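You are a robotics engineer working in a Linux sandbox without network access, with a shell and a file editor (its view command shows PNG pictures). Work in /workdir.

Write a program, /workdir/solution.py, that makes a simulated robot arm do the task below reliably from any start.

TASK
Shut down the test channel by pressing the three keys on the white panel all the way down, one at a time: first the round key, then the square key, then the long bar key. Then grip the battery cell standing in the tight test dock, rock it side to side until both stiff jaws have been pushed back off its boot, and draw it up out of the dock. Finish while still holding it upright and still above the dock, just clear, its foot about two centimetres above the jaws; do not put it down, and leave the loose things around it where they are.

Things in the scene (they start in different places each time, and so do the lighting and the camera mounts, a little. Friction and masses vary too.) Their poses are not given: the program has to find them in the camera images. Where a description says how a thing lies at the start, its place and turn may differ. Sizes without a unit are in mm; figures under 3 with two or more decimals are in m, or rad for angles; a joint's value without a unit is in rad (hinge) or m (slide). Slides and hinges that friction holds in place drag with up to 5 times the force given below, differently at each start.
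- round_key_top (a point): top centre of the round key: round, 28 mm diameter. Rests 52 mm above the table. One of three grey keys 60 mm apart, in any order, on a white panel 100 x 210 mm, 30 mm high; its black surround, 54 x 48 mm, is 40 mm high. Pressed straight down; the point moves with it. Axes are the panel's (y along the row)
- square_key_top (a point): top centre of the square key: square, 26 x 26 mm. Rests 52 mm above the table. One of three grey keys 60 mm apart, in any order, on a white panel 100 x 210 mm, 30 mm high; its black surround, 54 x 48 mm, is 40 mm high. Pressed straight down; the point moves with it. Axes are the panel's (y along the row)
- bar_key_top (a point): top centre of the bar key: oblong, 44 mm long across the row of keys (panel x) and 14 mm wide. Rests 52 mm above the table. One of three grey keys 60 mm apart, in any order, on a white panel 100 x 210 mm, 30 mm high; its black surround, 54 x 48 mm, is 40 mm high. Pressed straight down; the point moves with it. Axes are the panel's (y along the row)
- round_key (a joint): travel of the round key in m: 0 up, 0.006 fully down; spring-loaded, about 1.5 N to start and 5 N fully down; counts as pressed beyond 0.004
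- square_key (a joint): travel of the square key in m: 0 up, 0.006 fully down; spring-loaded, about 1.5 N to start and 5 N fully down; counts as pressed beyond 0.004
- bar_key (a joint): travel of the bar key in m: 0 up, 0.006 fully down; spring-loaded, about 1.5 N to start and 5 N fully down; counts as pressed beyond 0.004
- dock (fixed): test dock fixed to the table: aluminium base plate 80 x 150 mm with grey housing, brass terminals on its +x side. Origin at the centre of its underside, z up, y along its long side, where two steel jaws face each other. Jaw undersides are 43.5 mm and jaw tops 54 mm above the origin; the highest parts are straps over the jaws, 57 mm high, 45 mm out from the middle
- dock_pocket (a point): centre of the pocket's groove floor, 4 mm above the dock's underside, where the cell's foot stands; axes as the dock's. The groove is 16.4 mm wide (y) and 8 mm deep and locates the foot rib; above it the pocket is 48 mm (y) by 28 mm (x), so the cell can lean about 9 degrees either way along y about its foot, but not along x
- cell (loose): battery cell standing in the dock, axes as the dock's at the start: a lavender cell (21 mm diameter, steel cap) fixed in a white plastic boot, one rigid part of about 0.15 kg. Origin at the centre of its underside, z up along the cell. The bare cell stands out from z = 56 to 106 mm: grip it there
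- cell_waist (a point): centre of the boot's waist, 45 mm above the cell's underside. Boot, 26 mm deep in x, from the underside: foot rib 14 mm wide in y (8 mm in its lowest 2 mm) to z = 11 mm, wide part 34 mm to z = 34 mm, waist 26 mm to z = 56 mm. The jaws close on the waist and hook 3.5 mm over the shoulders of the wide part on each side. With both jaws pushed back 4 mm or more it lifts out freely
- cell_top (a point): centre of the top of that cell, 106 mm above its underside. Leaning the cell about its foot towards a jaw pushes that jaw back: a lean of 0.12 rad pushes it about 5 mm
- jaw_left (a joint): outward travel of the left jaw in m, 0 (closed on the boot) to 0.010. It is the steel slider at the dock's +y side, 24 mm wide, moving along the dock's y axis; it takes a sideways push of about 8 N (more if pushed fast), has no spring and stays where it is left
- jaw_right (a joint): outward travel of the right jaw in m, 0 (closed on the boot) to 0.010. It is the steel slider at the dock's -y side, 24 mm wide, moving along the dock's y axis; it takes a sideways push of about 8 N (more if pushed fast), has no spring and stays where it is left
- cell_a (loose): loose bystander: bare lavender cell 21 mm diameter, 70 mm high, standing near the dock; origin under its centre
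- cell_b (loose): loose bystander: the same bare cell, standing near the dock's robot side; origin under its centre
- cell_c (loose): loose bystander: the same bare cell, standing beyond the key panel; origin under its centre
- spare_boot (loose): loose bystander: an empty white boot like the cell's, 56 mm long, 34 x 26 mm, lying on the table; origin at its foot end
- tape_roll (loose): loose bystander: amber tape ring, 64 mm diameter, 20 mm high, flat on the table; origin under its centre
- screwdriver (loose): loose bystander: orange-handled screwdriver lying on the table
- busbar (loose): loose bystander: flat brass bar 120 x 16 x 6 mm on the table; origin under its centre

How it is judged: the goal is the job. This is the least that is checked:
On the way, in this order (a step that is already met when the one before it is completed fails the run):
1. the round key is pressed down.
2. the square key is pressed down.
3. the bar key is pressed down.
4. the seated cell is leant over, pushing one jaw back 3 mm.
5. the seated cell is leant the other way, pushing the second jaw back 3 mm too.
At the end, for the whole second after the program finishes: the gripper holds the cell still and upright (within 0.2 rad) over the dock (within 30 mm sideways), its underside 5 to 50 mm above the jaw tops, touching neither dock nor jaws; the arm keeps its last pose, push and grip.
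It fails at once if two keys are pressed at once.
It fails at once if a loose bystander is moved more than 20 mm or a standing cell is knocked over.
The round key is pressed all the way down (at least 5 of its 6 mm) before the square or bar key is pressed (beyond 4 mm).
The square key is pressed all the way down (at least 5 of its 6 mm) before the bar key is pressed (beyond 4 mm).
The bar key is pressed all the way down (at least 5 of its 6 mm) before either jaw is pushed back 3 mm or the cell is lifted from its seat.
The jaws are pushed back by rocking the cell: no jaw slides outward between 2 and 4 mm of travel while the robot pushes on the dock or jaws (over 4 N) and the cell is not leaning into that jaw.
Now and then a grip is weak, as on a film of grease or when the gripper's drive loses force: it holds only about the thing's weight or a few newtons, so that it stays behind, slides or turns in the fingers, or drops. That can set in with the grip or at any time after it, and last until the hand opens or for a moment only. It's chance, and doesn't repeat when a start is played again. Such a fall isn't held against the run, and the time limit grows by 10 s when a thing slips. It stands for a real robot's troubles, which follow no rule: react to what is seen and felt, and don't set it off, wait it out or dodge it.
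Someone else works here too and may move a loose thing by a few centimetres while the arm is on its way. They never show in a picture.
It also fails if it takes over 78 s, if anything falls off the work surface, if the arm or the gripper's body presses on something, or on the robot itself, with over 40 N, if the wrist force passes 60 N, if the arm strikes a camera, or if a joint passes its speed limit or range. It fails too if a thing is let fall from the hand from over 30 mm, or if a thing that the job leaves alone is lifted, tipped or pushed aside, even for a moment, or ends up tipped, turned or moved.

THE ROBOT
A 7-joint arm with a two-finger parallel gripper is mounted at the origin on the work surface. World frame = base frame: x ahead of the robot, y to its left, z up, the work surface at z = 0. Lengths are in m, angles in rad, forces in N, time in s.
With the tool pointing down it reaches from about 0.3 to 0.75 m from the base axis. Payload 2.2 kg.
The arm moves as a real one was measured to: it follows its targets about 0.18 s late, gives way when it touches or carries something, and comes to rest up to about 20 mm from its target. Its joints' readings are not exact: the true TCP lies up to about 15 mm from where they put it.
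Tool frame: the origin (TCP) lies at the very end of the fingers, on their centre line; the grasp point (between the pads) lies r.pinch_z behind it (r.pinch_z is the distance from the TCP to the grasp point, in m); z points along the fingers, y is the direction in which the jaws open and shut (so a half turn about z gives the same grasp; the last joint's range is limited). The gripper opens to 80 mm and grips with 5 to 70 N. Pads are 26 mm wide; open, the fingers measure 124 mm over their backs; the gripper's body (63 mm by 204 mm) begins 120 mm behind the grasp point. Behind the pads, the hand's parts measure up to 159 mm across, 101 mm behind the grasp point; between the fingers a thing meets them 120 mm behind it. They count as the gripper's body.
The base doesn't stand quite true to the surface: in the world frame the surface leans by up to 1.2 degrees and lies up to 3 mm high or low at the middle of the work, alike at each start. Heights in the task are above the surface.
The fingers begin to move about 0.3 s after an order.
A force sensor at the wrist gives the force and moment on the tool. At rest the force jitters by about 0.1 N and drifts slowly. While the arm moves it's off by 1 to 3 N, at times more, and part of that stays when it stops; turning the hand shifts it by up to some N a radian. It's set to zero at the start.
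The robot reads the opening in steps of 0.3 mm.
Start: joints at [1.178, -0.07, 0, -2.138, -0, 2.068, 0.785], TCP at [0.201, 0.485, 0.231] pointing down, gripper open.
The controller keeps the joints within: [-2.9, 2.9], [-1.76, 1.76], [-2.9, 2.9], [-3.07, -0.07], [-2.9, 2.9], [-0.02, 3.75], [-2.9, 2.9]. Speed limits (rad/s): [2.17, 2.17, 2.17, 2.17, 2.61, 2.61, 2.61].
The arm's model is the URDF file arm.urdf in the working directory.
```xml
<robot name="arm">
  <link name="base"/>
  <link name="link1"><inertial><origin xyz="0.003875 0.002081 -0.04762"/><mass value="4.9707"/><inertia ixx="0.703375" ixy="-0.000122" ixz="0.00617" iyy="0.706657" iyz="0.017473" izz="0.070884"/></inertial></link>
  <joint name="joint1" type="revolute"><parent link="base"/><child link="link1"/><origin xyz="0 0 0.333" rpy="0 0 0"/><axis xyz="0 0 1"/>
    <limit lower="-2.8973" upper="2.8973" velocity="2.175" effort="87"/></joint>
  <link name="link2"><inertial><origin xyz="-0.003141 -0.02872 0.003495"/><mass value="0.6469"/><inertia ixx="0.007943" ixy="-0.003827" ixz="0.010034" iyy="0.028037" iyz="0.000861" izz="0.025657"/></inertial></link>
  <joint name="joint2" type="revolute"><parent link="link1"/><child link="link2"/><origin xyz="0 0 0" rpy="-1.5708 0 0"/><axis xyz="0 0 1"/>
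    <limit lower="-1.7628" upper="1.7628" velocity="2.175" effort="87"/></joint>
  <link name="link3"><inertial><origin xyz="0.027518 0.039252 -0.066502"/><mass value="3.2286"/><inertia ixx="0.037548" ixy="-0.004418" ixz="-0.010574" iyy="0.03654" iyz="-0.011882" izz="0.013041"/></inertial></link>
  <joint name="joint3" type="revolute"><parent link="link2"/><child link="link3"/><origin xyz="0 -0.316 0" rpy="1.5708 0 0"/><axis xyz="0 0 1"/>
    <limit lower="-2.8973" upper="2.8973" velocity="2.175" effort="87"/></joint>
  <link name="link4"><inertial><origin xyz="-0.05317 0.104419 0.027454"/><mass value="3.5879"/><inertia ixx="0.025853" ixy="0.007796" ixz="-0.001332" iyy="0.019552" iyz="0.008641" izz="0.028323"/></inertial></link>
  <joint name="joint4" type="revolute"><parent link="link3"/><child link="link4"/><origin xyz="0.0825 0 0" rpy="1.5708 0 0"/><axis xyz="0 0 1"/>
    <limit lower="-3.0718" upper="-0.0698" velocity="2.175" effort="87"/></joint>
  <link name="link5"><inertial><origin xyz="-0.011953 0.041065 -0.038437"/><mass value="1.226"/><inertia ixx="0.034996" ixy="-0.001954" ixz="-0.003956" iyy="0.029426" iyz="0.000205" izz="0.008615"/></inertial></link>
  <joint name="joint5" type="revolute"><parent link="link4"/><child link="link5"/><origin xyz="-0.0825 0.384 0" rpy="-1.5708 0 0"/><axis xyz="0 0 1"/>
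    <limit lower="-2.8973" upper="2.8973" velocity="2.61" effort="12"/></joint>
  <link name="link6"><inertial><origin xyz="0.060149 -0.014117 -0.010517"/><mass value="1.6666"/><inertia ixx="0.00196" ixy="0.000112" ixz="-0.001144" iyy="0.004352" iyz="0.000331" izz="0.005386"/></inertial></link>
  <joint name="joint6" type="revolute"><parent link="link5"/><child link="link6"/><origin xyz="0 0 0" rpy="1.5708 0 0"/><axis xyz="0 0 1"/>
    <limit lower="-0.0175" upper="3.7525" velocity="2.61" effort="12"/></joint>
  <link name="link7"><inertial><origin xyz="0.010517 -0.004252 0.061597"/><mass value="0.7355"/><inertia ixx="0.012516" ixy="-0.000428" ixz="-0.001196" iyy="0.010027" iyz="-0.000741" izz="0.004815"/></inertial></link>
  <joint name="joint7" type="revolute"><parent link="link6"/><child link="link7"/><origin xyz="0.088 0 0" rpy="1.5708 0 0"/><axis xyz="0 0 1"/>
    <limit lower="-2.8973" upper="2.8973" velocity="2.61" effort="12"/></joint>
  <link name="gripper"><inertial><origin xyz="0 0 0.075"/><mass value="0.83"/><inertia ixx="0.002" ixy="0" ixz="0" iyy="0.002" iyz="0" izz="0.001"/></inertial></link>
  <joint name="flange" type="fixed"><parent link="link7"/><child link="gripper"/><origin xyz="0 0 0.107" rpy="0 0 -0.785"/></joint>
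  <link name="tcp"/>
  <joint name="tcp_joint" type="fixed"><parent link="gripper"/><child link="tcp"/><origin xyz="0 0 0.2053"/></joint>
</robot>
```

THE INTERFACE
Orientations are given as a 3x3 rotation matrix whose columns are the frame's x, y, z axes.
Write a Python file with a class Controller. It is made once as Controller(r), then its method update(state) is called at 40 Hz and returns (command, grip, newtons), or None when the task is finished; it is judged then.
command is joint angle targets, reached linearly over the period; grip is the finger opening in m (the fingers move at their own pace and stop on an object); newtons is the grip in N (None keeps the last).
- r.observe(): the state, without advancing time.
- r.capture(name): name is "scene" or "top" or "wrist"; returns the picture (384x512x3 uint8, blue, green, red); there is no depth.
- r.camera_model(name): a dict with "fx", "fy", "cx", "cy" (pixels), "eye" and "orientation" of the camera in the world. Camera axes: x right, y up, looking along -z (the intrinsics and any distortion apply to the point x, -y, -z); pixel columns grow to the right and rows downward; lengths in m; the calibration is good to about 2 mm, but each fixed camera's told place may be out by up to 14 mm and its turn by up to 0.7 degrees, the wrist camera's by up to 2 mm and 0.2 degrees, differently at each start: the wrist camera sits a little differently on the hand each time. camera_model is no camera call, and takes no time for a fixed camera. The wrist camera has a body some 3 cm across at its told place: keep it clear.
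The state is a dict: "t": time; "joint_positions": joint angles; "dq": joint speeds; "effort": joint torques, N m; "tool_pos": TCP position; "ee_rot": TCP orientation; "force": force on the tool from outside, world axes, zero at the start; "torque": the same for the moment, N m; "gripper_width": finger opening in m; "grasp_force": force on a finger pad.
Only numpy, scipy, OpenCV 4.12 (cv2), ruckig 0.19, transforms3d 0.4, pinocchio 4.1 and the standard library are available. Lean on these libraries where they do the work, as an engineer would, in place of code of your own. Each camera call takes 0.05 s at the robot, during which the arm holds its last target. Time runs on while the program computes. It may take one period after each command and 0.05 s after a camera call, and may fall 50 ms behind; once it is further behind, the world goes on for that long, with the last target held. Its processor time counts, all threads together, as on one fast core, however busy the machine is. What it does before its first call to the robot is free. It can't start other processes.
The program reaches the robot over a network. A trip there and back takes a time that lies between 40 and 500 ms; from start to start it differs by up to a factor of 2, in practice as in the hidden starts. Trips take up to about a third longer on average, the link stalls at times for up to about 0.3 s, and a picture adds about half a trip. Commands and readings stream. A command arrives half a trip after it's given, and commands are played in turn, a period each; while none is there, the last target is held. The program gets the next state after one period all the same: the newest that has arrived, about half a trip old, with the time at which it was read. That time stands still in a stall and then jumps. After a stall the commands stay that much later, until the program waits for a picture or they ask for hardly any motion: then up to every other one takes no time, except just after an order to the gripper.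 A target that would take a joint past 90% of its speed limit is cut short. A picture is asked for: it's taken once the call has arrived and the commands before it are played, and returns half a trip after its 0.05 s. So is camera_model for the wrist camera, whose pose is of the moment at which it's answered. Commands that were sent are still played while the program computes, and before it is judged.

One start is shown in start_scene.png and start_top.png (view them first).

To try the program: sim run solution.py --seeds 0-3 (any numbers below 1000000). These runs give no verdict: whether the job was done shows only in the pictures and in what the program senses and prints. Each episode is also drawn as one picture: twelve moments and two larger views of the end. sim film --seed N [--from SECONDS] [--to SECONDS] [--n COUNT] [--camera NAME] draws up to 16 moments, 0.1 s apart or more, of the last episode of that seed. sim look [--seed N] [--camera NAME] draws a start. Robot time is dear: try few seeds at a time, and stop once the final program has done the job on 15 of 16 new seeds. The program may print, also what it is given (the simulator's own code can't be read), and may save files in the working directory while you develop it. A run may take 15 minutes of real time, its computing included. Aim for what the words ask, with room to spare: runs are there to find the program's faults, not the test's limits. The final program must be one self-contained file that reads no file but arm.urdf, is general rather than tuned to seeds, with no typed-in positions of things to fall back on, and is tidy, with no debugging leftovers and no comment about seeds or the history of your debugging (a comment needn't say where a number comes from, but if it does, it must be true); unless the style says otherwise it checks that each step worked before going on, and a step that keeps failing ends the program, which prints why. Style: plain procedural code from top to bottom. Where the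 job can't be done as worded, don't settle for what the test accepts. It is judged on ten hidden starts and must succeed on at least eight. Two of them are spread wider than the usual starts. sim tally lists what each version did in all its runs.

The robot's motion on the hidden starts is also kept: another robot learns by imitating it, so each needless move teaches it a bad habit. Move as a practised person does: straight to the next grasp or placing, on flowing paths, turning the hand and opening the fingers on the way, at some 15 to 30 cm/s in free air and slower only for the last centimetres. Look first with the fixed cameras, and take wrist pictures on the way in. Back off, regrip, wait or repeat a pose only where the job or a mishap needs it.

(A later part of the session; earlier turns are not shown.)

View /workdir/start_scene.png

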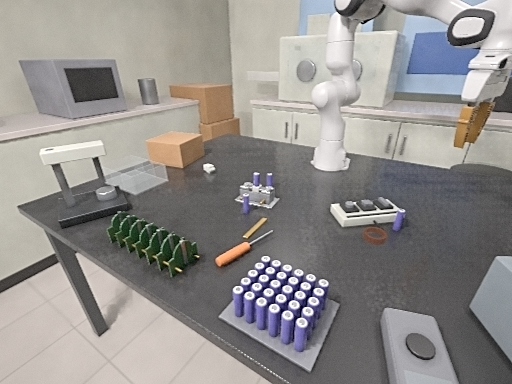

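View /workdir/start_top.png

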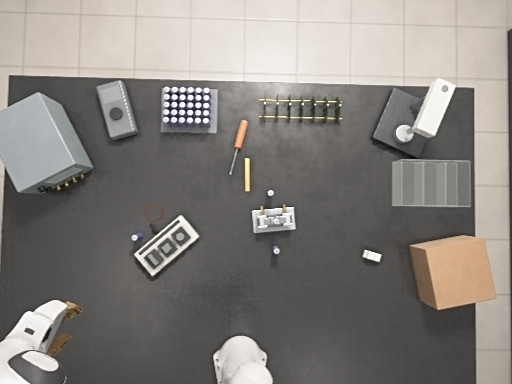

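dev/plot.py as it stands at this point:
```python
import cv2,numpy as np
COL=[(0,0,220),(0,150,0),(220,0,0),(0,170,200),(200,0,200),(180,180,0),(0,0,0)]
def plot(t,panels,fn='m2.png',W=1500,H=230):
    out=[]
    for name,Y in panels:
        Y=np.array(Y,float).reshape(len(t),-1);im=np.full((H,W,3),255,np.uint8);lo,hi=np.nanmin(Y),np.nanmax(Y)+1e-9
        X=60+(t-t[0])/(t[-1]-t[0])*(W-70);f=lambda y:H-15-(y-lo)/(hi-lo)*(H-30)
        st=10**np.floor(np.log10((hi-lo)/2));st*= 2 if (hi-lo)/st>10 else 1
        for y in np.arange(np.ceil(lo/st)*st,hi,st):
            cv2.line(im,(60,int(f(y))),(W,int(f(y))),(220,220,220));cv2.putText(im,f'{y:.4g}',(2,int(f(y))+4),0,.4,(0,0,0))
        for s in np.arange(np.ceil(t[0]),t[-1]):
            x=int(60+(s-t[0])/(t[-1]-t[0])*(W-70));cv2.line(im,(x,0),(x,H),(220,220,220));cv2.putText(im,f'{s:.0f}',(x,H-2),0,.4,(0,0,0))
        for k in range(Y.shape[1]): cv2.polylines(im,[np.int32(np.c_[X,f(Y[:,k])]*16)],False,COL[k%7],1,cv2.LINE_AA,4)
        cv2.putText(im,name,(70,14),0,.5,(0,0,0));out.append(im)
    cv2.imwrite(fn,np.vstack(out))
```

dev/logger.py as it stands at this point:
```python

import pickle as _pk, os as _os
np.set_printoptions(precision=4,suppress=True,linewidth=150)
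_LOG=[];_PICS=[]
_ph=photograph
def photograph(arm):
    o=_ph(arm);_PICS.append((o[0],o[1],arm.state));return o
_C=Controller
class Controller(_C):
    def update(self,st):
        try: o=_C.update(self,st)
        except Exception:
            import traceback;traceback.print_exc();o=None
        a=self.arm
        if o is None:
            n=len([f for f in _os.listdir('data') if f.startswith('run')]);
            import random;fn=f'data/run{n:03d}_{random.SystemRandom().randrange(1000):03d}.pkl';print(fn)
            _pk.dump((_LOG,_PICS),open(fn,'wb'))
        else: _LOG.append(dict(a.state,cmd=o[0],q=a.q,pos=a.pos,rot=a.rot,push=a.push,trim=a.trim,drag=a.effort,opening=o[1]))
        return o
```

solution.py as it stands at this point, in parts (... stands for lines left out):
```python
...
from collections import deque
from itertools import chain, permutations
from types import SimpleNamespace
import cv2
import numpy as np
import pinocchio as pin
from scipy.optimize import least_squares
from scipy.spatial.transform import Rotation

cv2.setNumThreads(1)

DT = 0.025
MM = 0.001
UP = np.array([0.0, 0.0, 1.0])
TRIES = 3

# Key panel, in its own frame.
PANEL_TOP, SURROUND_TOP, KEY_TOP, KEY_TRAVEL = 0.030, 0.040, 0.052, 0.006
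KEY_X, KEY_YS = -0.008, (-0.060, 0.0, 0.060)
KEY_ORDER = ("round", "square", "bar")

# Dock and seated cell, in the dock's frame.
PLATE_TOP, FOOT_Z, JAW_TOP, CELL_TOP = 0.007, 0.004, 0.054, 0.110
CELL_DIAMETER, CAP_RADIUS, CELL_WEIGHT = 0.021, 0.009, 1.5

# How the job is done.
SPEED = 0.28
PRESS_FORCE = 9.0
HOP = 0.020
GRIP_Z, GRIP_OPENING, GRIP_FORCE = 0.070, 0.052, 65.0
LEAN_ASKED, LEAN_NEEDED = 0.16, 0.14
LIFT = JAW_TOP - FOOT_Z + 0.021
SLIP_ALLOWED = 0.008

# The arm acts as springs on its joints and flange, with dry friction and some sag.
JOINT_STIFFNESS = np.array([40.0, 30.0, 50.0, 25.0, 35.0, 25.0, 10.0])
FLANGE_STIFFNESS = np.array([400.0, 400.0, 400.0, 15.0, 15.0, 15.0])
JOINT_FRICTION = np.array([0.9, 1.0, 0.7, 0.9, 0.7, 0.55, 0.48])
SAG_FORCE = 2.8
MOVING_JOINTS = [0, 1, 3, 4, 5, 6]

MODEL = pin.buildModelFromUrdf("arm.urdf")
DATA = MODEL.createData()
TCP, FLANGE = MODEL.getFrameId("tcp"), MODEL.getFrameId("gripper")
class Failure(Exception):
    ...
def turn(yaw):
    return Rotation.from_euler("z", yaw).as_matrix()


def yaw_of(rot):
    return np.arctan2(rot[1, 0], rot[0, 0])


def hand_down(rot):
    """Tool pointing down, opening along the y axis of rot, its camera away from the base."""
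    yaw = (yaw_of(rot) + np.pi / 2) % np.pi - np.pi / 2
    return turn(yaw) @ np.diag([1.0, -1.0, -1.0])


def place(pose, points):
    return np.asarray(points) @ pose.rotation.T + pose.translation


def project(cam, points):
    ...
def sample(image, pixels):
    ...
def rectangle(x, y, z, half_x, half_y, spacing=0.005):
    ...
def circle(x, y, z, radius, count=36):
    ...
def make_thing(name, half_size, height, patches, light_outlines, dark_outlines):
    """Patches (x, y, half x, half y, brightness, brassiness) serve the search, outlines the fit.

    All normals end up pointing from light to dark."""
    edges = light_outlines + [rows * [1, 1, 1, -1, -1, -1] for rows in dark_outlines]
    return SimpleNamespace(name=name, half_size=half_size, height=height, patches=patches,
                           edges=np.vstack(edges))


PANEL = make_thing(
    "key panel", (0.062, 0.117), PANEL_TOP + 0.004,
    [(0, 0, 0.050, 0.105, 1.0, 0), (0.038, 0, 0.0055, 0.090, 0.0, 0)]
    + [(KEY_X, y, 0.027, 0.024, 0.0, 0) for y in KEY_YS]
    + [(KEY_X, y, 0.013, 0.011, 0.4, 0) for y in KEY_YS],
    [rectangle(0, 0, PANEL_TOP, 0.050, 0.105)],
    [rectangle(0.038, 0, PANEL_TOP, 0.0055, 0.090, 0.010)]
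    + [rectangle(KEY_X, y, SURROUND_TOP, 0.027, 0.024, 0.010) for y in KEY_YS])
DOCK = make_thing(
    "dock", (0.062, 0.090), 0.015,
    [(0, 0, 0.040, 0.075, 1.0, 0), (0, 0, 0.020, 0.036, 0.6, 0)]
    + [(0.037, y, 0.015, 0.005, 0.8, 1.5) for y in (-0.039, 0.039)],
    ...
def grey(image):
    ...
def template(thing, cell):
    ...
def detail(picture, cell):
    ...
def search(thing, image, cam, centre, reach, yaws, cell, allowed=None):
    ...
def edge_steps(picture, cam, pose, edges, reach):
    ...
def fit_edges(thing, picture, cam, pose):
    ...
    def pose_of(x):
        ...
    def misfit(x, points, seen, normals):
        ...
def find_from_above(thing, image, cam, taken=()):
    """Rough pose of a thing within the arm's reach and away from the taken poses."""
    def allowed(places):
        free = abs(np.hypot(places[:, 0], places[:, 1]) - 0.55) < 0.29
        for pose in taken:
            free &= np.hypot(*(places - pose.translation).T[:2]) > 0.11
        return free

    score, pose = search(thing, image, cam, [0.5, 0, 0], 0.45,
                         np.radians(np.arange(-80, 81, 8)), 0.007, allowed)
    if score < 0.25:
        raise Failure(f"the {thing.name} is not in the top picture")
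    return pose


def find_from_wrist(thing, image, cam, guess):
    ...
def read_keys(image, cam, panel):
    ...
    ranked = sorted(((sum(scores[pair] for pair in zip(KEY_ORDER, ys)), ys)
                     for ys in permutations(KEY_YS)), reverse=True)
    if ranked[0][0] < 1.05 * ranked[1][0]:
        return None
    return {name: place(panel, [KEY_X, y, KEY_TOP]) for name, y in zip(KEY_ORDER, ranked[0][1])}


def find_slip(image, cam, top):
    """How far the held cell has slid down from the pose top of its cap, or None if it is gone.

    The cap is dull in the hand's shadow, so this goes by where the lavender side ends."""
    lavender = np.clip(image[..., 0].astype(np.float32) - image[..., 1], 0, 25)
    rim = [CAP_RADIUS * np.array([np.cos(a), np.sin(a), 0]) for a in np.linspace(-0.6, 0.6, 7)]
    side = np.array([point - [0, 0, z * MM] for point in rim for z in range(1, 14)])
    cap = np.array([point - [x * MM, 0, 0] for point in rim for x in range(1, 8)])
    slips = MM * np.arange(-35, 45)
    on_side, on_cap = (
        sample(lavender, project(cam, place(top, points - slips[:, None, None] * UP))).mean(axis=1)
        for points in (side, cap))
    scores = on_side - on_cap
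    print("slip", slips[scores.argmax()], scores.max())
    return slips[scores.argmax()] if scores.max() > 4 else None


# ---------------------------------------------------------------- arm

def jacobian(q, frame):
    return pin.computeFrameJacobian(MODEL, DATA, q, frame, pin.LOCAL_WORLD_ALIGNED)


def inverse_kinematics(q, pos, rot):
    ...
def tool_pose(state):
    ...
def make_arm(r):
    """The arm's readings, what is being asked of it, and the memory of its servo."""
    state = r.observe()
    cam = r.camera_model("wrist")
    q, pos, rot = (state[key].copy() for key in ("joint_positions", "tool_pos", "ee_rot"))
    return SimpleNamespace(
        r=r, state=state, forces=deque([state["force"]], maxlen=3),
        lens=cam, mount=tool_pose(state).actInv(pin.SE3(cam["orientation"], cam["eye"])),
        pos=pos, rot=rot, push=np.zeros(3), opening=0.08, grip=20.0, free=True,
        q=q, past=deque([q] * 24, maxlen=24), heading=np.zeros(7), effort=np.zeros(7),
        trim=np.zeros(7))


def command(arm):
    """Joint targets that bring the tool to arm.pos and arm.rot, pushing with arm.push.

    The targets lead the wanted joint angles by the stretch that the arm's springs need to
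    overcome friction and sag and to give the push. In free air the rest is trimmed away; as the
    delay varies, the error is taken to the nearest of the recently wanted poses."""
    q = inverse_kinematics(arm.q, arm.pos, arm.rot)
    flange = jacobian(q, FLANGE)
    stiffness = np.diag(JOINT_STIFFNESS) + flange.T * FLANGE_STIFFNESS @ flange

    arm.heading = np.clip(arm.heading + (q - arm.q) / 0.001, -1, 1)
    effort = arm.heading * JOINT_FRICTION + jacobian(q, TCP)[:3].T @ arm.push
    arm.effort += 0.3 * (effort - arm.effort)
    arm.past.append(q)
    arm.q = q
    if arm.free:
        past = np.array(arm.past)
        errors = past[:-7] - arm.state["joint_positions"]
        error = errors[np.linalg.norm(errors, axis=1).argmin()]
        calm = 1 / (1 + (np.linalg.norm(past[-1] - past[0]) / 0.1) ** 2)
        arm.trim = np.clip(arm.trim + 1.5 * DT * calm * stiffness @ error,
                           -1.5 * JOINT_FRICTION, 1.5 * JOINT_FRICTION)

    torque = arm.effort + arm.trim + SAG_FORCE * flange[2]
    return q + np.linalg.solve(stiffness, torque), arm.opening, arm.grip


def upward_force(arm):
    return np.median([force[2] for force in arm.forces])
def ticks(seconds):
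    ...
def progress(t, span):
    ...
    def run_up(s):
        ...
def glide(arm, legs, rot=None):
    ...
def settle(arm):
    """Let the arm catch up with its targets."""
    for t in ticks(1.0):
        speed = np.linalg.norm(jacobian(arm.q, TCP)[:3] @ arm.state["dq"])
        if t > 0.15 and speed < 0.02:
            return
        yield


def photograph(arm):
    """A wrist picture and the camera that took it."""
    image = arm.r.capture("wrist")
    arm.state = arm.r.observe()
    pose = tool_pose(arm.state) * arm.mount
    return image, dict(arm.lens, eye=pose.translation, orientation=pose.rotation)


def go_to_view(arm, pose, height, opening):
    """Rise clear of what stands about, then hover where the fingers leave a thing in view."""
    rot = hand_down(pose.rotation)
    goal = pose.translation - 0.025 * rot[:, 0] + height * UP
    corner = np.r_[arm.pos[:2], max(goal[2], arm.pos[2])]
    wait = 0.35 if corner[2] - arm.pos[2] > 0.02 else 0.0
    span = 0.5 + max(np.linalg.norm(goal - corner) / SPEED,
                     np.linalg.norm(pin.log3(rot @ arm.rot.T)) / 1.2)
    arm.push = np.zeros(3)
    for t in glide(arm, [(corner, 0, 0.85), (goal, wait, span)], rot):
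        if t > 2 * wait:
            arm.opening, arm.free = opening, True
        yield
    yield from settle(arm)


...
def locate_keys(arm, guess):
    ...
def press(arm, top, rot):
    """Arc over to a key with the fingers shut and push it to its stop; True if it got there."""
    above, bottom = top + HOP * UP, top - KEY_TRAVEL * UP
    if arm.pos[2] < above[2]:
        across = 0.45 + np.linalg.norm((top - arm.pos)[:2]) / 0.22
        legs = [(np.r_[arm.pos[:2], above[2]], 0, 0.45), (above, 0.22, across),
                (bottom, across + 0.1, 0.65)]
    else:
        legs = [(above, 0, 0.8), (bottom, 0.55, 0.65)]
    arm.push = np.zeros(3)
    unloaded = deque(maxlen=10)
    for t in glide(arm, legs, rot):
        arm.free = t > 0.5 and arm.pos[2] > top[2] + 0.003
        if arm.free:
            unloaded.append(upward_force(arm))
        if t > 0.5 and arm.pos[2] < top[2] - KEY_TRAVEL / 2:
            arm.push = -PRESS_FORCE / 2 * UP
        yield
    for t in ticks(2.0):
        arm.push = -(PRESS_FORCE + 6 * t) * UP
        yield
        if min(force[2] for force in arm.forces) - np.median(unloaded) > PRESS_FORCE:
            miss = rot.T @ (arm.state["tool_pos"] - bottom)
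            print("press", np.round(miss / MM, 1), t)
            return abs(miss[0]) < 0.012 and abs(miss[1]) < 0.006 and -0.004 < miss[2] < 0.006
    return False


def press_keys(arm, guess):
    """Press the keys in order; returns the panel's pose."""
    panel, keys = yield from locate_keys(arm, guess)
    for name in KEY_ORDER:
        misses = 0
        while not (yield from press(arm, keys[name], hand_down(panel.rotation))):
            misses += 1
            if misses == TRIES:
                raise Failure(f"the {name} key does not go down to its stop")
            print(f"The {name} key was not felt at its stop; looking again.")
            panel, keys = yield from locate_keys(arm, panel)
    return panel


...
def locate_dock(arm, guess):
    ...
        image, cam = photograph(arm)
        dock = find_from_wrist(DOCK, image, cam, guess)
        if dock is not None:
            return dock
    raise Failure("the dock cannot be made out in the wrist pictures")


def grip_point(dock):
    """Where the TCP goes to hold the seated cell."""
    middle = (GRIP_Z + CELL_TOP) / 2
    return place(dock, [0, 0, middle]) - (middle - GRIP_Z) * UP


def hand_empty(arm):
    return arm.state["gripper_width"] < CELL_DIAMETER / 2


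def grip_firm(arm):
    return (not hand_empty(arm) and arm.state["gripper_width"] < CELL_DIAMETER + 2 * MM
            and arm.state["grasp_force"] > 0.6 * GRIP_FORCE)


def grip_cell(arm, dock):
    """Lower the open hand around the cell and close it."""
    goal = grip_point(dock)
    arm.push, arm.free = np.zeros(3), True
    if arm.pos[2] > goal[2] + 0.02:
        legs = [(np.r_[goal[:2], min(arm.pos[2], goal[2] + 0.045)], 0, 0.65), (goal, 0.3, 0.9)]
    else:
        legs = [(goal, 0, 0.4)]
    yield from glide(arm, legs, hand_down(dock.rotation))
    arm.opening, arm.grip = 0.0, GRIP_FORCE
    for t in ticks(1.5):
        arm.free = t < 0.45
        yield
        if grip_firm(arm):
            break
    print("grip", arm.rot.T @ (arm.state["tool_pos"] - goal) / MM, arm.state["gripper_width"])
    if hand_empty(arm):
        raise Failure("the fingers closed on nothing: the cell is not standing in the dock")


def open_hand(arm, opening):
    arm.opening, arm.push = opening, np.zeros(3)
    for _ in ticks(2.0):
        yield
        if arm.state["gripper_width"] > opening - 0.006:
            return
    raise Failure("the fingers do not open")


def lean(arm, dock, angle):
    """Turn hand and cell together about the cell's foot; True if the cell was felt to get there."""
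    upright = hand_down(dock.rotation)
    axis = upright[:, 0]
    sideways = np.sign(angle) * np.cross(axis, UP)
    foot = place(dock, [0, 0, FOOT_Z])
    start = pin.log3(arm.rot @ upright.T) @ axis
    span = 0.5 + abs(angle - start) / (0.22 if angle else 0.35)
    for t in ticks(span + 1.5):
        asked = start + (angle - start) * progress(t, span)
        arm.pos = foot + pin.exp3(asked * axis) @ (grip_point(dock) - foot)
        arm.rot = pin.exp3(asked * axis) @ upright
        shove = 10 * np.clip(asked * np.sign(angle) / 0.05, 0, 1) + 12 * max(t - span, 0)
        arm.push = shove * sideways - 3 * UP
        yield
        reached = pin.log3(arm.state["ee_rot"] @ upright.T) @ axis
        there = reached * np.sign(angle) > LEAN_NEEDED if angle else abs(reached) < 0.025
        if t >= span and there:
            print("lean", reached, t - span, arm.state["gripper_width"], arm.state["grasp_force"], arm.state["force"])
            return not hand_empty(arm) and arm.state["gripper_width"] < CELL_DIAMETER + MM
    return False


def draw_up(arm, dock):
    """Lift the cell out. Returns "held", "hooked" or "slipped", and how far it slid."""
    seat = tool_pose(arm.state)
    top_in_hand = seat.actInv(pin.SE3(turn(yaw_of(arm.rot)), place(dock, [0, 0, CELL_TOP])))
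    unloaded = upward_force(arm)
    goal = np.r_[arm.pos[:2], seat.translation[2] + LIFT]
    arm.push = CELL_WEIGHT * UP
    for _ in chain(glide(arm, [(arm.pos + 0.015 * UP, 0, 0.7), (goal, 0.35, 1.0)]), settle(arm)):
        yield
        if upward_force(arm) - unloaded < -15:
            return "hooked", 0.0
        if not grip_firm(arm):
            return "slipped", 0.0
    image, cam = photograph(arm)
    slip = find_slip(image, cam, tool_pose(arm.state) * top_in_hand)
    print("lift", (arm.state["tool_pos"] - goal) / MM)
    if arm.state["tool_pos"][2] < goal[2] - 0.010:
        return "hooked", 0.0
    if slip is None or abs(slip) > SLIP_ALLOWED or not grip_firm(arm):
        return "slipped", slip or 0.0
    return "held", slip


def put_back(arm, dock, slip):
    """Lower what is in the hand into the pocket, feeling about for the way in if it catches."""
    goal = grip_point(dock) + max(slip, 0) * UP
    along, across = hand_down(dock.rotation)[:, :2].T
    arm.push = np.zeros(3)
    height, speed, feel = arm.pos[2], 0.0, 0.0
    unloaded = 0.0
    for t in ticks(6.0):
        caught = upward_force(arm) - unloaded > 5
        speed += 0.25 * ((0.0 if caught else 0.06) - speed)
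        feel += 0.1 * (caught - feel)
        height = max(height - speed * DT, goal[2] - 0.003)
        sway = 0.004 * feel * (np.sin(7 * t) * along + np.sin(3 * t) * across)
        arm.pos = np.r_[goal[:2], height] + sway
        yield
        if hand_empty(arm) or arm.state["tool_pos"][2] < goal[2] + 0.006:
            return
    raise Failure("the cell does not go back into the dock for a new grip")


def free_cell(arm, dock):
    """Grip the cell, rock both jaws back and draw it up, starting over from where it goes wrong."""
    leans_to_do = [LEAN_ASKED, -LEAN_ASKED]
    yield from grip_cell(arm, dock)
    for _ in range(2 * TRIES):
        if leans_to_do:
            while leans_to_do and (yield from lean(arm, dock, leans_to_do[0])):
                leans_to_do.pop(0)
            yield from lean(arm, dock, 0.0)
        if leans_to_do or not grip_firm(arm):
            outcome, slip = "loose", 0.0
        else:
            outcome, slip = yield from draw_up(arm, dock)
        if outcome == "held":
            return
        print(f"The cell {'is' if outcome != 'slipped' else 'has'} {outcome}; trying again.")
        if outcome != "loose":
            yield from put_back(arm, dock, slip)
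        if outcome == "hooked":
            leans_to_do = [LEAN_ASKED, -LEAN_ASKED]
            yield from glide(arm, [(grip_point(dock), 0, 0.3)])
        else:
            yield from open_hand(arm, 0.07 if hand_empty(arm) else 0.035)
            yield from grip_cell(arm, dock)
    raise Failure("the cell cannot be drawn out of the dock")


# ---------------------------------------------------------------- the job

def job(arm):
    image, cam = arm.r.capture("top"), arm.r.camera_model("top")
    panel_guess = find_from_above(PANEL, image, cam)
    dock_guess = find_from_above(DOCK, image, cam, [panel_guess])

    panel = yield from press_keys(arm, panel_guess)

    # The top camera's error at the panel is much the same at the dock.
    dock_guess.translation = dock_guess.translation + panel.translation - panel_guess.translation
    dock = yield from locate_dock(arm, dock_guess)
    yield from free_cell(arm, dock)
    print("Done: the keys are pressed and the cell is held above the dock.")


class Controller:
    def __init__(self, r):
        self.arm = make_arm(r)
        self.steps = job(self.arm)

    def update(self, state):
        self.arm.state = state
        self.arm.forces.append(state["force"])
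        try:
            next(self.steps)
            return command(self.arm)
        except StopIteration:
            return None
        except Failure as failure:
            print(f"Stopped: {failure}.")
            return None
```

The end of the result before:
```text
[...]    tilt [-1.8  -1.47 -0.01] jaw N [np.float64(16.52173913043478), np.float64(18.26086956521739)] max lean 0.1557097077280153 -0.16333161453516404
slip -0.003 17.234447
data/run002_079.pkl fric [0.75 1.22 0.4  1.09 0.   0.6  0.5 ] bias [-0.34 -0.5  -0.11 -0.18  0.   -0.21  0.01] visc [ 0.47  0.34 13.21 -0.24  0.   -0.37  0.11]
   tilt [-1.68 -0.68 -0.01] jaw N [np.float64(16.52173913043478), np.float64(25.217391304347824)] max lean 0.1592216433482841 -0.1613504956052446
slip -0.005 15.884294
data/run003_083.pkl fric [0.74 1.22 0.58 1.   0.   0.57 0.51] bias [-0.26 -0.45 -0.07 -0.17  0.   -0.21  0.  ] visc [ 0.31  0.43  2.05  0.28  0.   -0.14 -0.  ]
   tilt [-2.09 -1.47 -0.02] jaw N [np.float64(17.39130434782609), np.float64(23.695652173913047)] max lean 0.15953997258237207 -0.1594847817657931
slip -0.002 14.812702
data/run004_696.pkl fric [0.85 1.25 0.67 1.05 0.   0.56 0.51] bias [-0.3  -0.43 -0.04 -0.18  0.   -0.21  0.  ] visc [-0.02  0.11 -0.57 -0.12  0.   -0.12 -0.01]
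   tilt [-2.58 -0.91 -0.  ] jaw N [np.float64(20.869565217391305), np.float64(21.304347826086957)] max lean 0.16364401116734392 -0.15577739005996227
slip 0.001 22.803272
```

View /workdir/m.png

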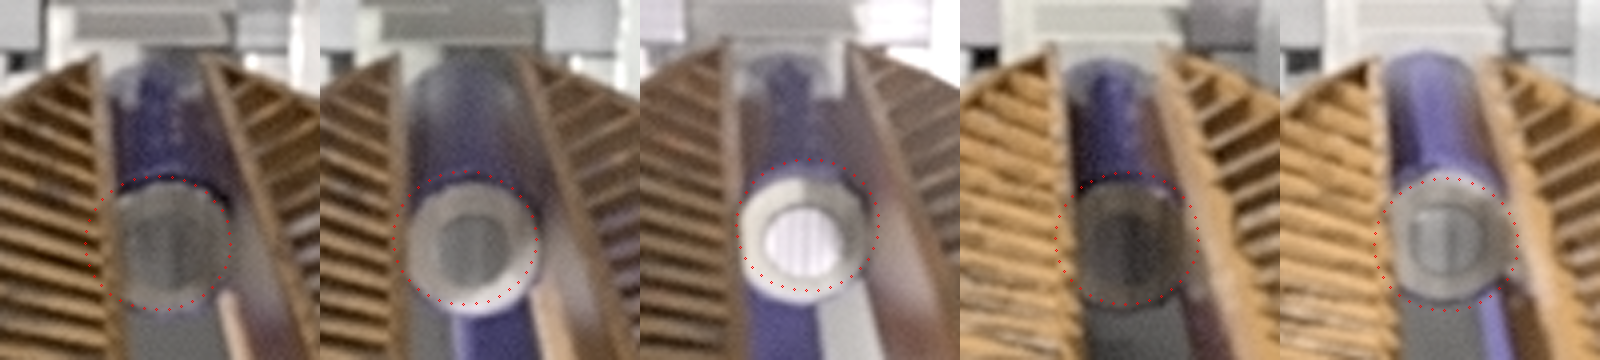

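```bash
cd /workdir; python3 - <<'E'
s=open('solution.py').read()
def rep(a,b):
    global s
    assert s.count(a)==1,(a,s.count(a));s=s.replace(a,b)
rep("0.021, 0.009, 1.5","0.021, 0.0085, 1.5")
rep("LEAN_ASKED, LEAN_NEEDED = 0.16, 0.14","LEAN_ASKED, LEAN_WANTED, LEAN_ENOUGH = 0.175, 0.155, 0.13")
rep("LIFT = JAW_TOP - FOOT_Z + 0.021\nSLIP_ALLOWED = 0.008","LIFT = JAW_TOP - FOOT_Z + 0.020\nSLIP_IGNORED, SLIP_MADE_UP = 0.007, 0.020")
rep("[0.9, 1.0, 0.7, 0.9, 0.7, 0.55, 0.48])","[0.72, 1.12, 0.6, 0.96, 0.7, 0.53, 0.48])\nJOINT_BIAS = np.array([-0.3, -0.48, -0.1, -0.16, 0.0, -0.2, 0.0])")
rep("arm.trim + SAG_FORCE","arm.trim + JOINT_BIAS + SAG_FORCE")
rep("(0, 0, 0.020, 0.036, 0.6, 0)]","(0, 0, 0.020, 0.036, 0.8, 0)]");rep("0.8, 1.5) for y","0.8, 2.0) for y")
rep("if score < 0.25:","if score < 0.2:")
rep('''def hand_down(rot):
    """Tool pointing down, opening along the y axis of rot, its camera away from the base."""
    yaw = (yaw_of(rot) + np.pi / 2) % np.pi - np.pi / 2
    return turn(yaw) @ np.diag([1.0, -1.0, -1.0])
''','''def hand_down(pose):
    """Tool pointing down at a thing and opening along the thing's y axis."""
    return pose.rotation @ np.diag([1.0, -1.0, -1.0])
''')
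s=s.replace("hand_down(pose.rotation)","hand_down(pose)").replace("hand_down(panel.rotation)","hand_down(panel)")
rep("    if arm.free:\n        past","    if arm.free and arm.fresh:\n        past")
rep("r=r, state=state, forces","r=r, state=state, fresh=True, forces")
rep("1.5 * DT * calm","1.0 * DT * calm")
rep("if t > 0.15 and speed < 0.02:","if t > 0.15 and arm.fresh and speed < 0.02:")
rep('''        self.arm.state = state
        self.arm.forces.append(state["force"])
''','''        take_reading(self.arm, state)
''')
rep('''def command(arm):''','''def take_reading(arm, state):
    arm.fresh = state["t"] > arm.state["t"]
    arm.state = state
    if arm.fresh:
        arm.forces.append(state["force"])


def command(arm):''')
rep('''    arm.state = arm.r.observe()
    pose''','''    take_reading(arm, arm.r.observe())
    pose''')
a=s.index("def find_slip");b=s.index("# ---------------------------------------------------------------- arm")
s=s[:a]+'''def find_slip(image, cam, top):
    """How far the held cell has slid down from the pose top of its cap, or None if it is gone.

    The cap is dull in the hand's shadow, so this goes by where the lavender side ends."""
    lavender = np.clip(image[..., 0].astype(np.float32) - image[..., 1], 0, 25)
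    rim = [CAP_RADIUS * np.array([np.cos(a), np.sin(a), 0]) for a in np.linspace(-0.6, 0.6, 7)]
    side = np.array([point - [0, 0, z * MM] for point in rim for z in range(1, 14)])
    cap = np.array([point - [x * MM, 0, 0] for point in rim for x in range(1, 8)])
    slips = MM * np.arange(-40, 45, 0.5)
    on_side, on_cap = (
        sample(lavender, project(cam, place(top, points - slips[:, None, None] * UP))).mean(axis=1)
        for points in (side, cap))
    scores = on_side - on_cap
    print("slip", slips[scores.argmax()], scores.max())
    return slips[scores.argmax()] if scores.max() > 4 else None


'''+s[b:]
a=s.index("def grip_point");b=s.index("# ---------------------------------------------------------------- the job")
s=s[:a]+'''def hand_empty(arm):
    return arm.state["gripper_width"] < CELL_DIAMETER / 2


def fingers_on_cell(arm):
    return CELL_DIAMETER / 2 < arm.state["gripper_width"] < CELL_DIAMETER + MM


def grip_firm(arm):
    return fingers_on_cell(arm) and arm.state["grasp_force"] > 0.6 * GRIP_FORCE


def rise_above_seat(arm, dock):
    """How far the hand is above where it holds the seated cell."""
    return dock.actInv(arm.state["tool_pos"])[2] - GRIP_Z


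def look_at_slip(arm, top_in_hand):
    image, cam = photograph(arm)
    return find_slip(image, cam, tool_pose(arm.state) * top_in_hand)


def grip_cell(arm, dock):
    """Lower the open hand around the cell and close it; returns its top in the tool's frame."""
    goal = place(dock, [0, 0, GRIP_Z])
    rise = rise_above_seat(arm, dock)
    arm.push, arm.free = np.zeros(3), True
    if rise > 0.02:
        legs = [(place(dock, [0, 0, GRIP_Z + min(rise, 0.045)]), 0, 0.65), (goal, 0.3, 0.9)]
    else:
        legs = [(goal, 0, 0.3)]
    yield from glide(arm, legs, hand_down(dock))
    arm.opening, arm.grip = 0.0, GRIP_FORCE
    for t in ticks(1.5):
        arm.free = t < 0.45
        yield
        if grip_firm(arm):
            break
    print("grip", arm.rot.T @ (arm.state["tool_pos"] - goal) / MM, arm.state["gripper_width"])
    if hand_empty(arm):
        raise Failure("the fingers closed on nothing: the cell is not standing in the dock")
    return tool_pose(arm.state).actInv(dock * pin.SE3(np.eye(3), CELL_TOP * UP))


def open_hand(arm):
    """Open wide enough to pass the cell however it leans in the dock."""
    arm.opening, arm.push = 0.07 if hand_empty(arm) else 0.04, np.zeros(3)
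    for _ in ticks(2.0):
        yield
        if arm.state["gripper_width"] > arm.opening - 0.01:
            return
    raise Failure("the fingers do not open")


def lean(arm, dock, angle):
    """Turn hand and cell together about the cell's foot; True if the cell was felt to get there.

    The foot is kept pressed into its groove, and the sideways shove grows while a jaw holds out."""
    upright, side = hand_down(dock), np.sign(angle)
    axis, along, normal = dock.rotation.T
    foot = place(dock, [0, 0, FOOT_Z])
    start = pin.log3(arm.rot @ upright.T) @ axis
    span = 0.5 + abs(angle - start) / (0.25 if side else 0.35)
    for t in ticks(span + 1.3):
        asked = start + (angle - start) * progress(t, span)
        arm.pos = foot + pin.exp3(asked * axis) @ normal * (GRIP_Z - FOOT_Z)
        arm.rot = pin.exp3(asked * axis) @ upright
        shove = 11 * np.clip(side * asked / 0.05, 0, 1) + 12 * max(t - span, 0)
        arm.push = -side * shove * along - 3 * normal
        yield
        reached = pin.log3(arm.state["ee_rot"] @ upright.T) @ axis
        if t >= span and (side * reached > LEAN_WANTED if side else abs(reached) < 0.03):
            break
    print("lean", reached, t - span, arm.state["gripper_width"], arm.state["grasp_force"], arm.state["force"])
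    return side * reached > LEAN_ENOUGH and fingers_on_cell(arm)


def raise_hand(arm, legs, unloaded):
    """Carry the cell up; returns what went wrong on the way, or None."""
    for _ in chain(glide(arm, legs), settle(arm)):
        yield
        if upward_force(arm) - unloaded < -15:
            return HOOKED
        if not grip_firm(arm):
            return SLIPPED
    print("lift", (arm.state["tool_pos"] - arm.pos) / MM)
    return HOOKED if arm.pos[2] - arm.state["tool_pos"][2] > 0.012 else None


def draw_up(arm, dock, top_in_hand):
    """Lift the cell clear and see that it stays put; returns what went wrong, or None."""
    unloaded = upward_force(arm)
    arm.push = CELL_WEIGHT * UP
    legs = [(place(dock, [0, 0, GRIP_Z + 0.015]), 0, 0.7),
            (place(dock, [0, 0, GRIP_Z + LIFT]), 0.35, 1.0)]
    if trouble := (yield from raise_hand(arm, legs, unloaded)):
        return trouble
    slip = look_at_slip(arm, top_in_hand)
    if slip is None or slip > SLIP_MADE_UP:
        return SLIPPED
    if abs(slip) > SLIP_IGNORED:
        legs = [(place(dock, [0, 0, GRIP_Z + LIFT + max(slip, -SLIP_MADE_UP)]), 0, 0.5)]
        if trouble := (yield from raise_hand(arm, legs, unloaded)):
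            return trouble
    else:
        yield from ticks(0.2)
    later = look_at_slip(arm, top_in_hand)
    return None if later is not None and later - slip < 0.0025 and grip_firm(arm) else SLIPPED


def put_back(arm, dock, top_in_hand):
    """Lower the cell into the pocket, feeling about for the way in if it catches."""
    arm.push = np.zeros(3)
    start = dock.actInv(arm.pos)[2]
    for sway in (0.0, 0.003, 0.005):
        speed = 0.0
        for t in ticks(2.2):
            lowest = max(rise_above_seat(arm, dock) + GRIP_Z - 0.018, GRIP_Z - (0.006 if sway else 0))
            speed += 0.2 * (np.clip((start - lowest) / 0.1, -0.07, 0.07) - speed)
            start -= speed * DT
            offset = sway * np.sin(np.pi * t / 2.2) * np.array([np.sin(8 * t), np.sin(5 * t)])
            arm.pos = place(dock, np.r_[offset, start])
            yield
            if hand_empty(arm):
                return
            if t > 0.5 and not sway and rise_above_seat(arm, dock) < 0.004:
                break
        slip = look_at_slip(arm, top_in_hand)
        print("put back", rise_above_seat(arm, dock), slip, upward_force(arm))
        if slip is None or rise_above_seat(arm, dock) - slip < 0.012:
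            return
    raise Failure("the cell does not go back into the dock for a new grip")


def free_cell(arm, dock):
    """Grip the cell, rock both jaws back and draw it up, taking up again where it goes wrong."""
    leans_to_do = [LEAN_ASKED, -LEAN_ASKED]
    top_in_hand = yield from grip_cell(arm, dock)
    for _ in range(2 * TRIES):
        if leans_to_do:
            while leans_to_do and (yield from lean(arm, dock, leans_to_do[0])):
                leans_to_do.pop(0)
            yield from lean(arm, dock, 0.0)
        if leans_to_do or not grip_firm(arm):
            trouble = WEAK
        elif not (trouble := (yield from draw_up(arm, dock, top_in_hand))):
            return
        print(f"Trying again: {trouble}.")
        if trouble != WEAK:
            yield from put_back(arm, dock, top_in_hand)
        if trouble == HOOKED:
            leans_to_do = [LEAN_ASKED, -LEAN_ASKED]
        yield from open_hand(arm)
        top_in_hand = yield from grip_cell(arm, dock)
    raise Failure(f"the cell cannot be drawn out: {trouble}")


'''+s[b:]
rep("# The arm acts as","""WEAK = "the grip is too weak for the cell"
HOOKED = "a jaw still holds the cell"
SLIPPED = "the cell slipped in the fingers"

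# The arm acts as""")
open('solution.py','w').write(s)
E
cat > dev/emu.py <<'E'

# emulated mishaps for testing the recovery
_MODE=MODE
_du=draw_up;_n=[0]
def draw_up(arm,dock,top):
    _n[0]+=1
    if _n[0]>1: return (yield from _du(arm,dock,top))
    o=yield from _du(arm,dock,top)
    if _MODE=='putback': return SLIPPED
    arm.opening=.0215
    yield from ticks(1.0)
    arm.opening=0
    yield from ticks(.6)
    photograph(arm)
    return SLIPPED
E
(cat solution.py; sed 's/=MODE/="putback"/' dev/emu.py; cat dev/logger.py) > dev/run.py; sim run dev/run.py --seeds 5-6
```

```text
seed 5: ran (26.07 s, 0.58 s of it while the program computed)
  peaks (forces smoothed over 0.04 s; joint_speed as a share of its limit): {'wrist_N': 11.73, 'joint_speed': 0.25}
  printed:
    press [-4.8 -1.7  0. ] 0.4
    press [-0.4  1.7  0.8] 0.225
    press [-1.3  1.5  1.3] 0.375
    grip [ 0.3698 -2.7853  1.8506] 0.017751000000000003
    lean 0.16365453217576592 0.0 0.017751000000000003 65.03822611877695 [3.7616 9.808  2.0022]
    lean -0.15555306679155556 0.025000000000000133 0.017751000000000003 64.99533507126543 [  0.0751 -10.9992   2.674 ]
    lean -0.026734895956497202 0.025000000000000355 0.016878 42.695657669792126 [ 2.0635 -0.4618  1.7418]
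    lift [0.1598 1.2277 2.5306]
    slip -0.002 16.4876
    slip -0.002 16.642002
    Trying again: the cell slipped in the fingers.
    slip -0.0025 17.253672
    put back 0.0004931738879044301 -0.0025 -1.4422934698848762
    grip [ 1.6308 -0.3693  0.7823] 0.016587
    lift [-0.9029  0.3316  4.325 ]
    slip -0.004 15.707384
    slip -0.0035 15.548823
    Done: the keys are pressed and the cell is held above the dock.
    data/run006_727.pkl
seed 6: ran (26.0 s, 0.62 s of it while the program computed)
  peaks (forces smoothed over 0.04 s; joint_speed as a share of its limit): {'wrist_N': 11.49, 'joint_speed': 0.3}
  printed:
    press [-3.5 -1.   3.2] 0.25
    press [-1.3  2.5  3.5] 0.225
    press [-3.5 -1.9  3.3] 0.225
    grip [ 0.0822 -3.1719  1.8106] 0.017751000000000003
    lean 0.16616258062517353 4.440892098500626e-16 0.017751000000000003 65.01683592796326 [1.8942 8.8887 2.2981]
    lean -0.15581568975308638 0.17500000000000027 0.017751000000000003 65.00459969043732 [ -0.1507 -12.4593   3.8129]
    lean -0.02655924909040311 0.15000000000000013 0.017751000000000003 64.99940425157547 [ 1.3036 -1.7559  1.1853]
    lift [0.3739 1.1871 1.8   ]
    slip -0.001 17.04884
    slip -0.001 16.870169
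    Trying again: the cell slipped in the fingers.
    slip -0.002 16.52631
    put back -0.0018072560254120823 -0.002 -1.1832918639762824
    grip [-0.2766 -1.3329 -0.1518] 0.018042000000000002
    lift [ 0.3084 -0.1098  1.8654]
    slip -0.0015 20.325254
    slip -0.001 20.539116
    Done: the keys are pressed and the cell is held above the dock.
    data/run005_577.pkl
seed 5 drawn, picture: /workdir/pics/film_9_5.png
seed 6 drawn, picture: /workdir/pics/film_9_6.png
2 run
```

```bash
cd /workdir; cat > dev/a7.py <<'E'
import pickle,numpy as np,sys,glob
sys.path.insert(0,'dev');from plot import plot
l,p=pickle.load(open(glob.glob(f'data/run{sys.argv[1]}*')[0],'rb'));l=[s for s in l if s['t']<14]
g=lambda k:np.array([s[k] for s in l]);t=g('t');Q=g('q');A=g('joint_positions')
Qd=np.array([np.interp(t-.28,t,Q[:,j]) for j in range(7)]).T
plot(t,[('z',g('tool_pos')[:,2])]+[(f'j{j+1} err(0.01), drag, trim, v',np.c_[((A-Qd)[:,j]*100).clip(-2,2),g('drag')[:,j].clip(-2,2),g('trim')[:,j],np.tanh(g('dq')[:,j]/.05)*.5]) for j in range(6)],H=210)
E
python3 dev/a7.py 006
```

View /workdir/m2.png

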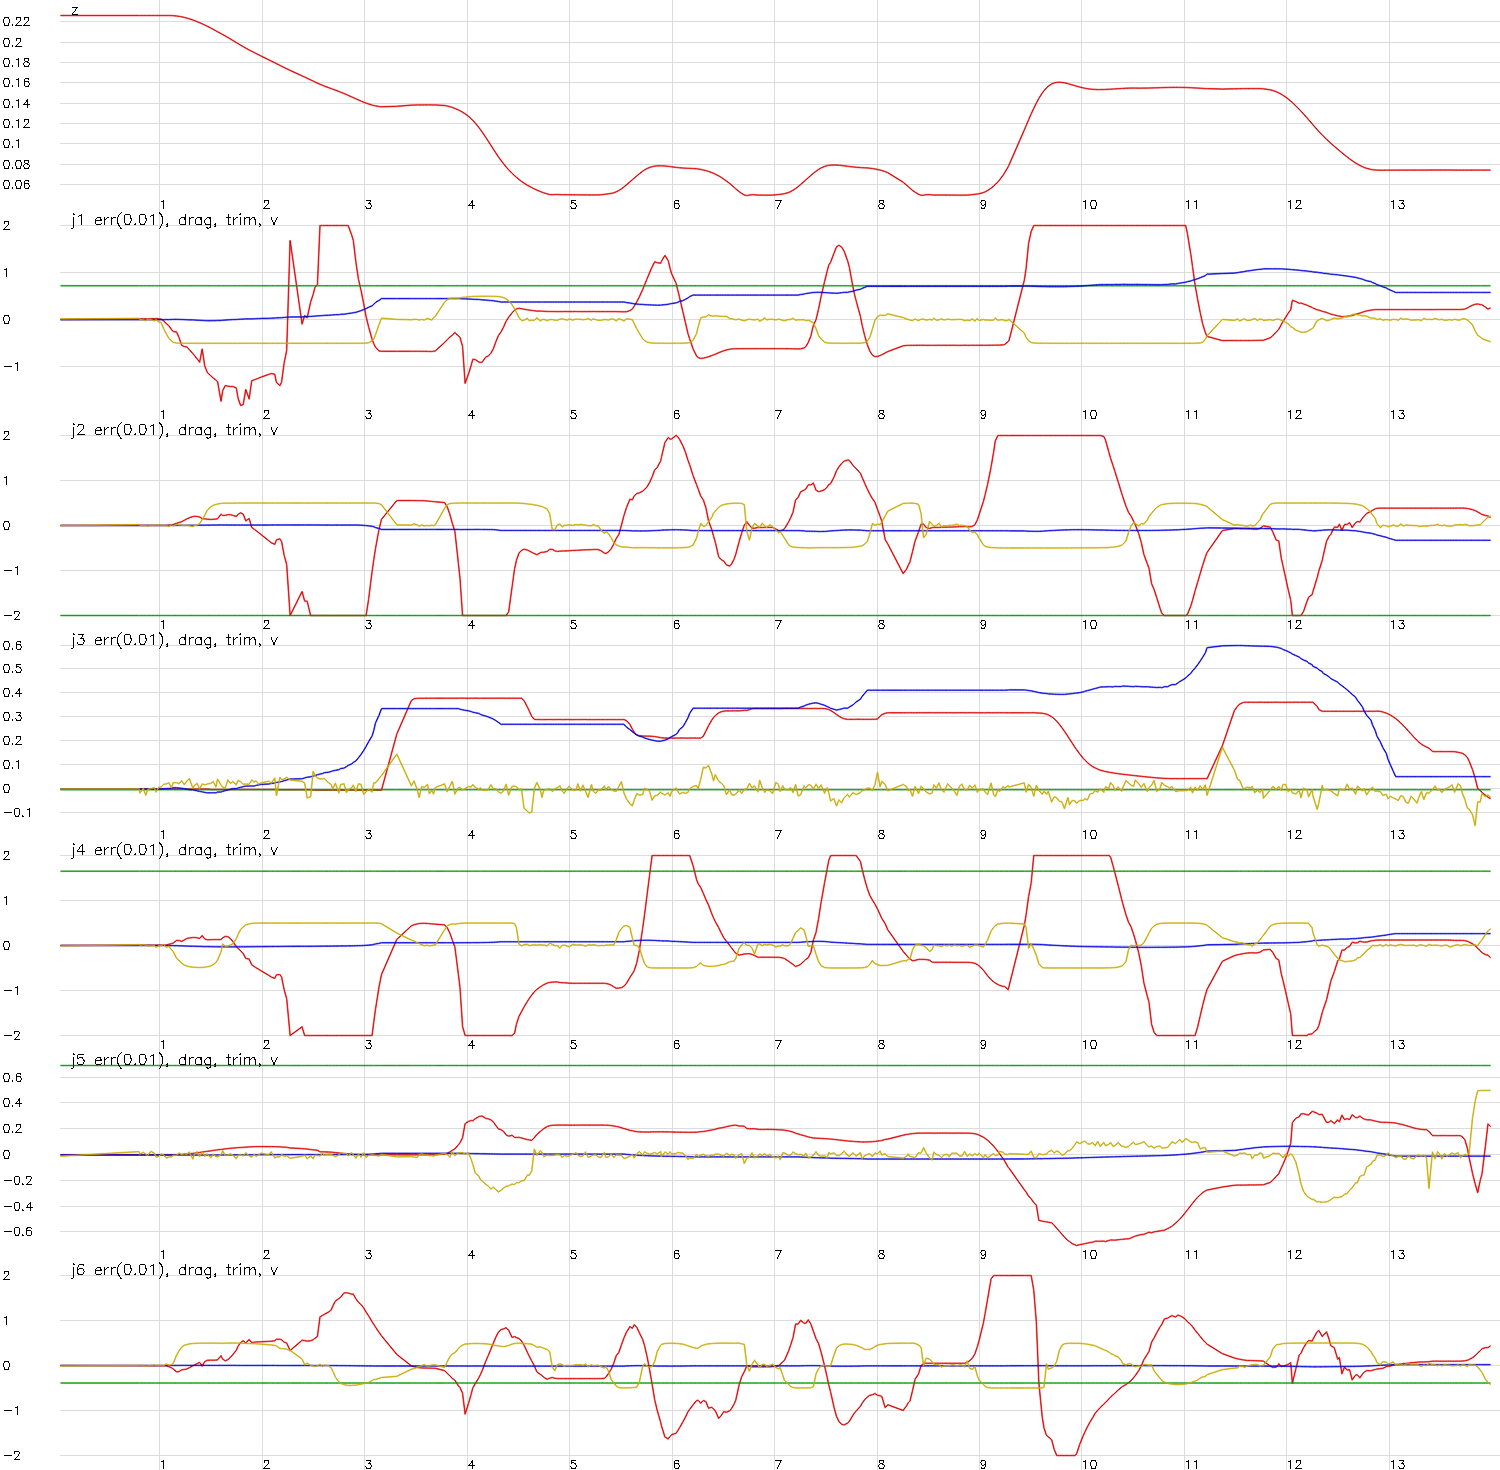

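```bash
cd /workdir; sed -i 's/drag=a.effort/drag=a.effort.copy(),free=a.free/' dev/logger.py; python3 - <<'E'
s=open('solution.py').read()
def rep(a,b):
    global s
    assert s.count(a)==1,(a,s.count(a));s=s.replace(a,b)
rep("""    effort = arm.heading * JOINT_FRICTION + jacobian(q, TCP)[:3].T @ arm.push
""","""    arm.accel += AF * ((q - 2 * arm.q + arm.past[-2]) / DT ** 2 - arm.accel)
    effort = (arm.heading * JOINT_FRICTION + jacobian(q, TCP)[:3].T @ arm.push
              + AG * pin.crba(MODEL, DATA, q) @ arm.accel)
""")
rep("1.0 * DT * calm","IG * DT * calm");rep("        trim=np.zeros(7))","        accel=np.zeros(7), trim=np.zeros(7))")
rep("DT = 0.025\n","DT = 0.025\nAF, AG, IG = 0.3, 1.0, 1.0\n")
open('solution.py','w').write(s)
E
cat > dev/lsim.py <<'E'
import sys,pickle,glob;sys.path.insert(0,'.')
import solution as S
from solution import *
from multiprocessing import Pool
np.set_printoptions(precision=2,suppress=True,linewidth=170)
FR=np.array([.77,1.22,.6,1.04,.75,.57,.51]);VI=np.array([.35,.4,.3,.1,0,0,.04]);AR=np.array([.25,.25,.1,.15,.08,.06,.045])
Dq=np.array([4,6,5,5,3,2,1.]);Dx=np.array([37,37,37,2,2,2.])
def step(q,v,c):
    J=jacobian(q,FLANGE).copy();K=np.diag(JOINT_STIFFNESS)+J.T*FLANGE_STIFFNESS@J;Dm=np.diag(Dq+VI)+J.T*Dx@J
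    M=pin.crba(MODEL,DATA,q)+np.diag(AR);h=.0125;W=np.linalg.inv(M+h*Dm);f=np.zeros(7)
    for _ in range(2):
        v=W@(M@v+h*(K@(c-q)-JOINT_BIAS-SAG_FORCE*J[2]+f))
        for it in range(12):
            for j in range(7):
                n=min(max(f[j]-v[j]/W[j,j]/h,-FR[j]),FR[j]);v=v+W[:,j]*h*(n-f[j]);f[j]=n
        q=q+h*v
    return q,v
def fk(q): pin.framesForwardKinematics(MODEL,DATA,q);return DATA.oMf[TCP].translation.copy()
def run(a):
    f,par=a;l,p=pickle.load(open(f,'rb'));S.AF,S.AG,S.IG=par[:3];S.JOINT_FRICTION=FR*par[3]
    q=l[0]['joint_positions'].copy();v=q*0
    class R:
        observe=lambda s:l[0]
        camera_model=lambda s,n:p[0][1]
    arm=make_arm(R());cs=deque([l[0]['cmd']]*4,maxlen=4);E=[];lp=0
    for i,s in enumerate(l):
        if s['grasp_force']>30: E.append(s['rot'].T@(fk(q)-s['pos']));break
        if i and s['t']-l[i-1]['t']>.2 and np.allclose(s['pos'],l[i-1]['pos'],atol=1e-4):
            for _ in range(10): cs.append(cs[-1]);q,v=step(q,v,cs[0])
        arm.state=dict(joint_positions=q);arm.pos,arm.rot=s['pos'],s['rot'];arm.free=not s['push'].any()
        cs.append(command(arm)[0]);q,v=step(q,v,cs[0])
        lp=lp+1 if s['push'][2]<-8.9 else 0
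        if lp==6: E.append(s['rot'].T@(fk(q)-s['pos']))
    return np.array(E)*1e3
if __name__=='__main__':
    fs=sorted(glob.glob('data/run00[1-6]*'))
    for par in [(.3,0,1,.92),(.3,0,.3,.92),(.3,1,1,.92),(.3,1,.4,.92),(1,1,.4,.92),(.3,.6,.4,.92),(.2,1,.4,.92),(.3,1,.4,1),(.3,1,0,.97),(.3,1,.4,.85),(.3,1.3,.4,.95)]:
        E=np.vstack(Pool(4).map(run,[(f,par) for f in fs]));print(par,'rms',np.sqrt((E**2).mean(0)),'max',abs(E).max(0),len(E))
E
OMP_NUM_THREADS=1 python3 dev/lsim.py
```

```text
(0.3, 0, 1, 0.92) rms [1.45 1.79 1.16] max [3.4  3.4  1.71] 24
(0.3, 0, 0.3, 0.92) rms [1.43 2.04 1.62] max [2.97 3.55 2.  ] 24
(0.3, 1, 1, 0.92) rms [1.06 0.9  0.94] max [2.96 1.72 1.68] 24
(0.3, 1, 0.4, 0.92) rms [1.07 0.69 0.68] max [2.98 1.84 1.2 ] 24
(1, 1, 0.4, 0.92) rms [1.37 0.75 1.34] max [3.68 2.22 2.31] 24
(0.3, 0.6, 0.4, 0.92) rms [1.24 1.31 0.35] max [3.07 2.1  0.58] 24
(0.2, 1, 0.4, 0.92) rms [0.94 0.61 0.42] max [2.58 1.62 0.83] 24
(0.3, 1, 0.4, 1) rms [0.8  0.54 0.29] max [2.32 1.53 0.71] 24
(0.3, 1, 0, 0.97) rms [0.91 0.56 0.28] max [2.53 1.78 0.69] 24
(0.3, 1, 0.4, 0.85) rms [1.34 0.96 1.05] max [3.56 2.09 1.69] 24
(0.3, 1.3, 0.4, 0.95) rms [1.05 0.7  1.07] max [3.13 2.   1.87] 24
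```

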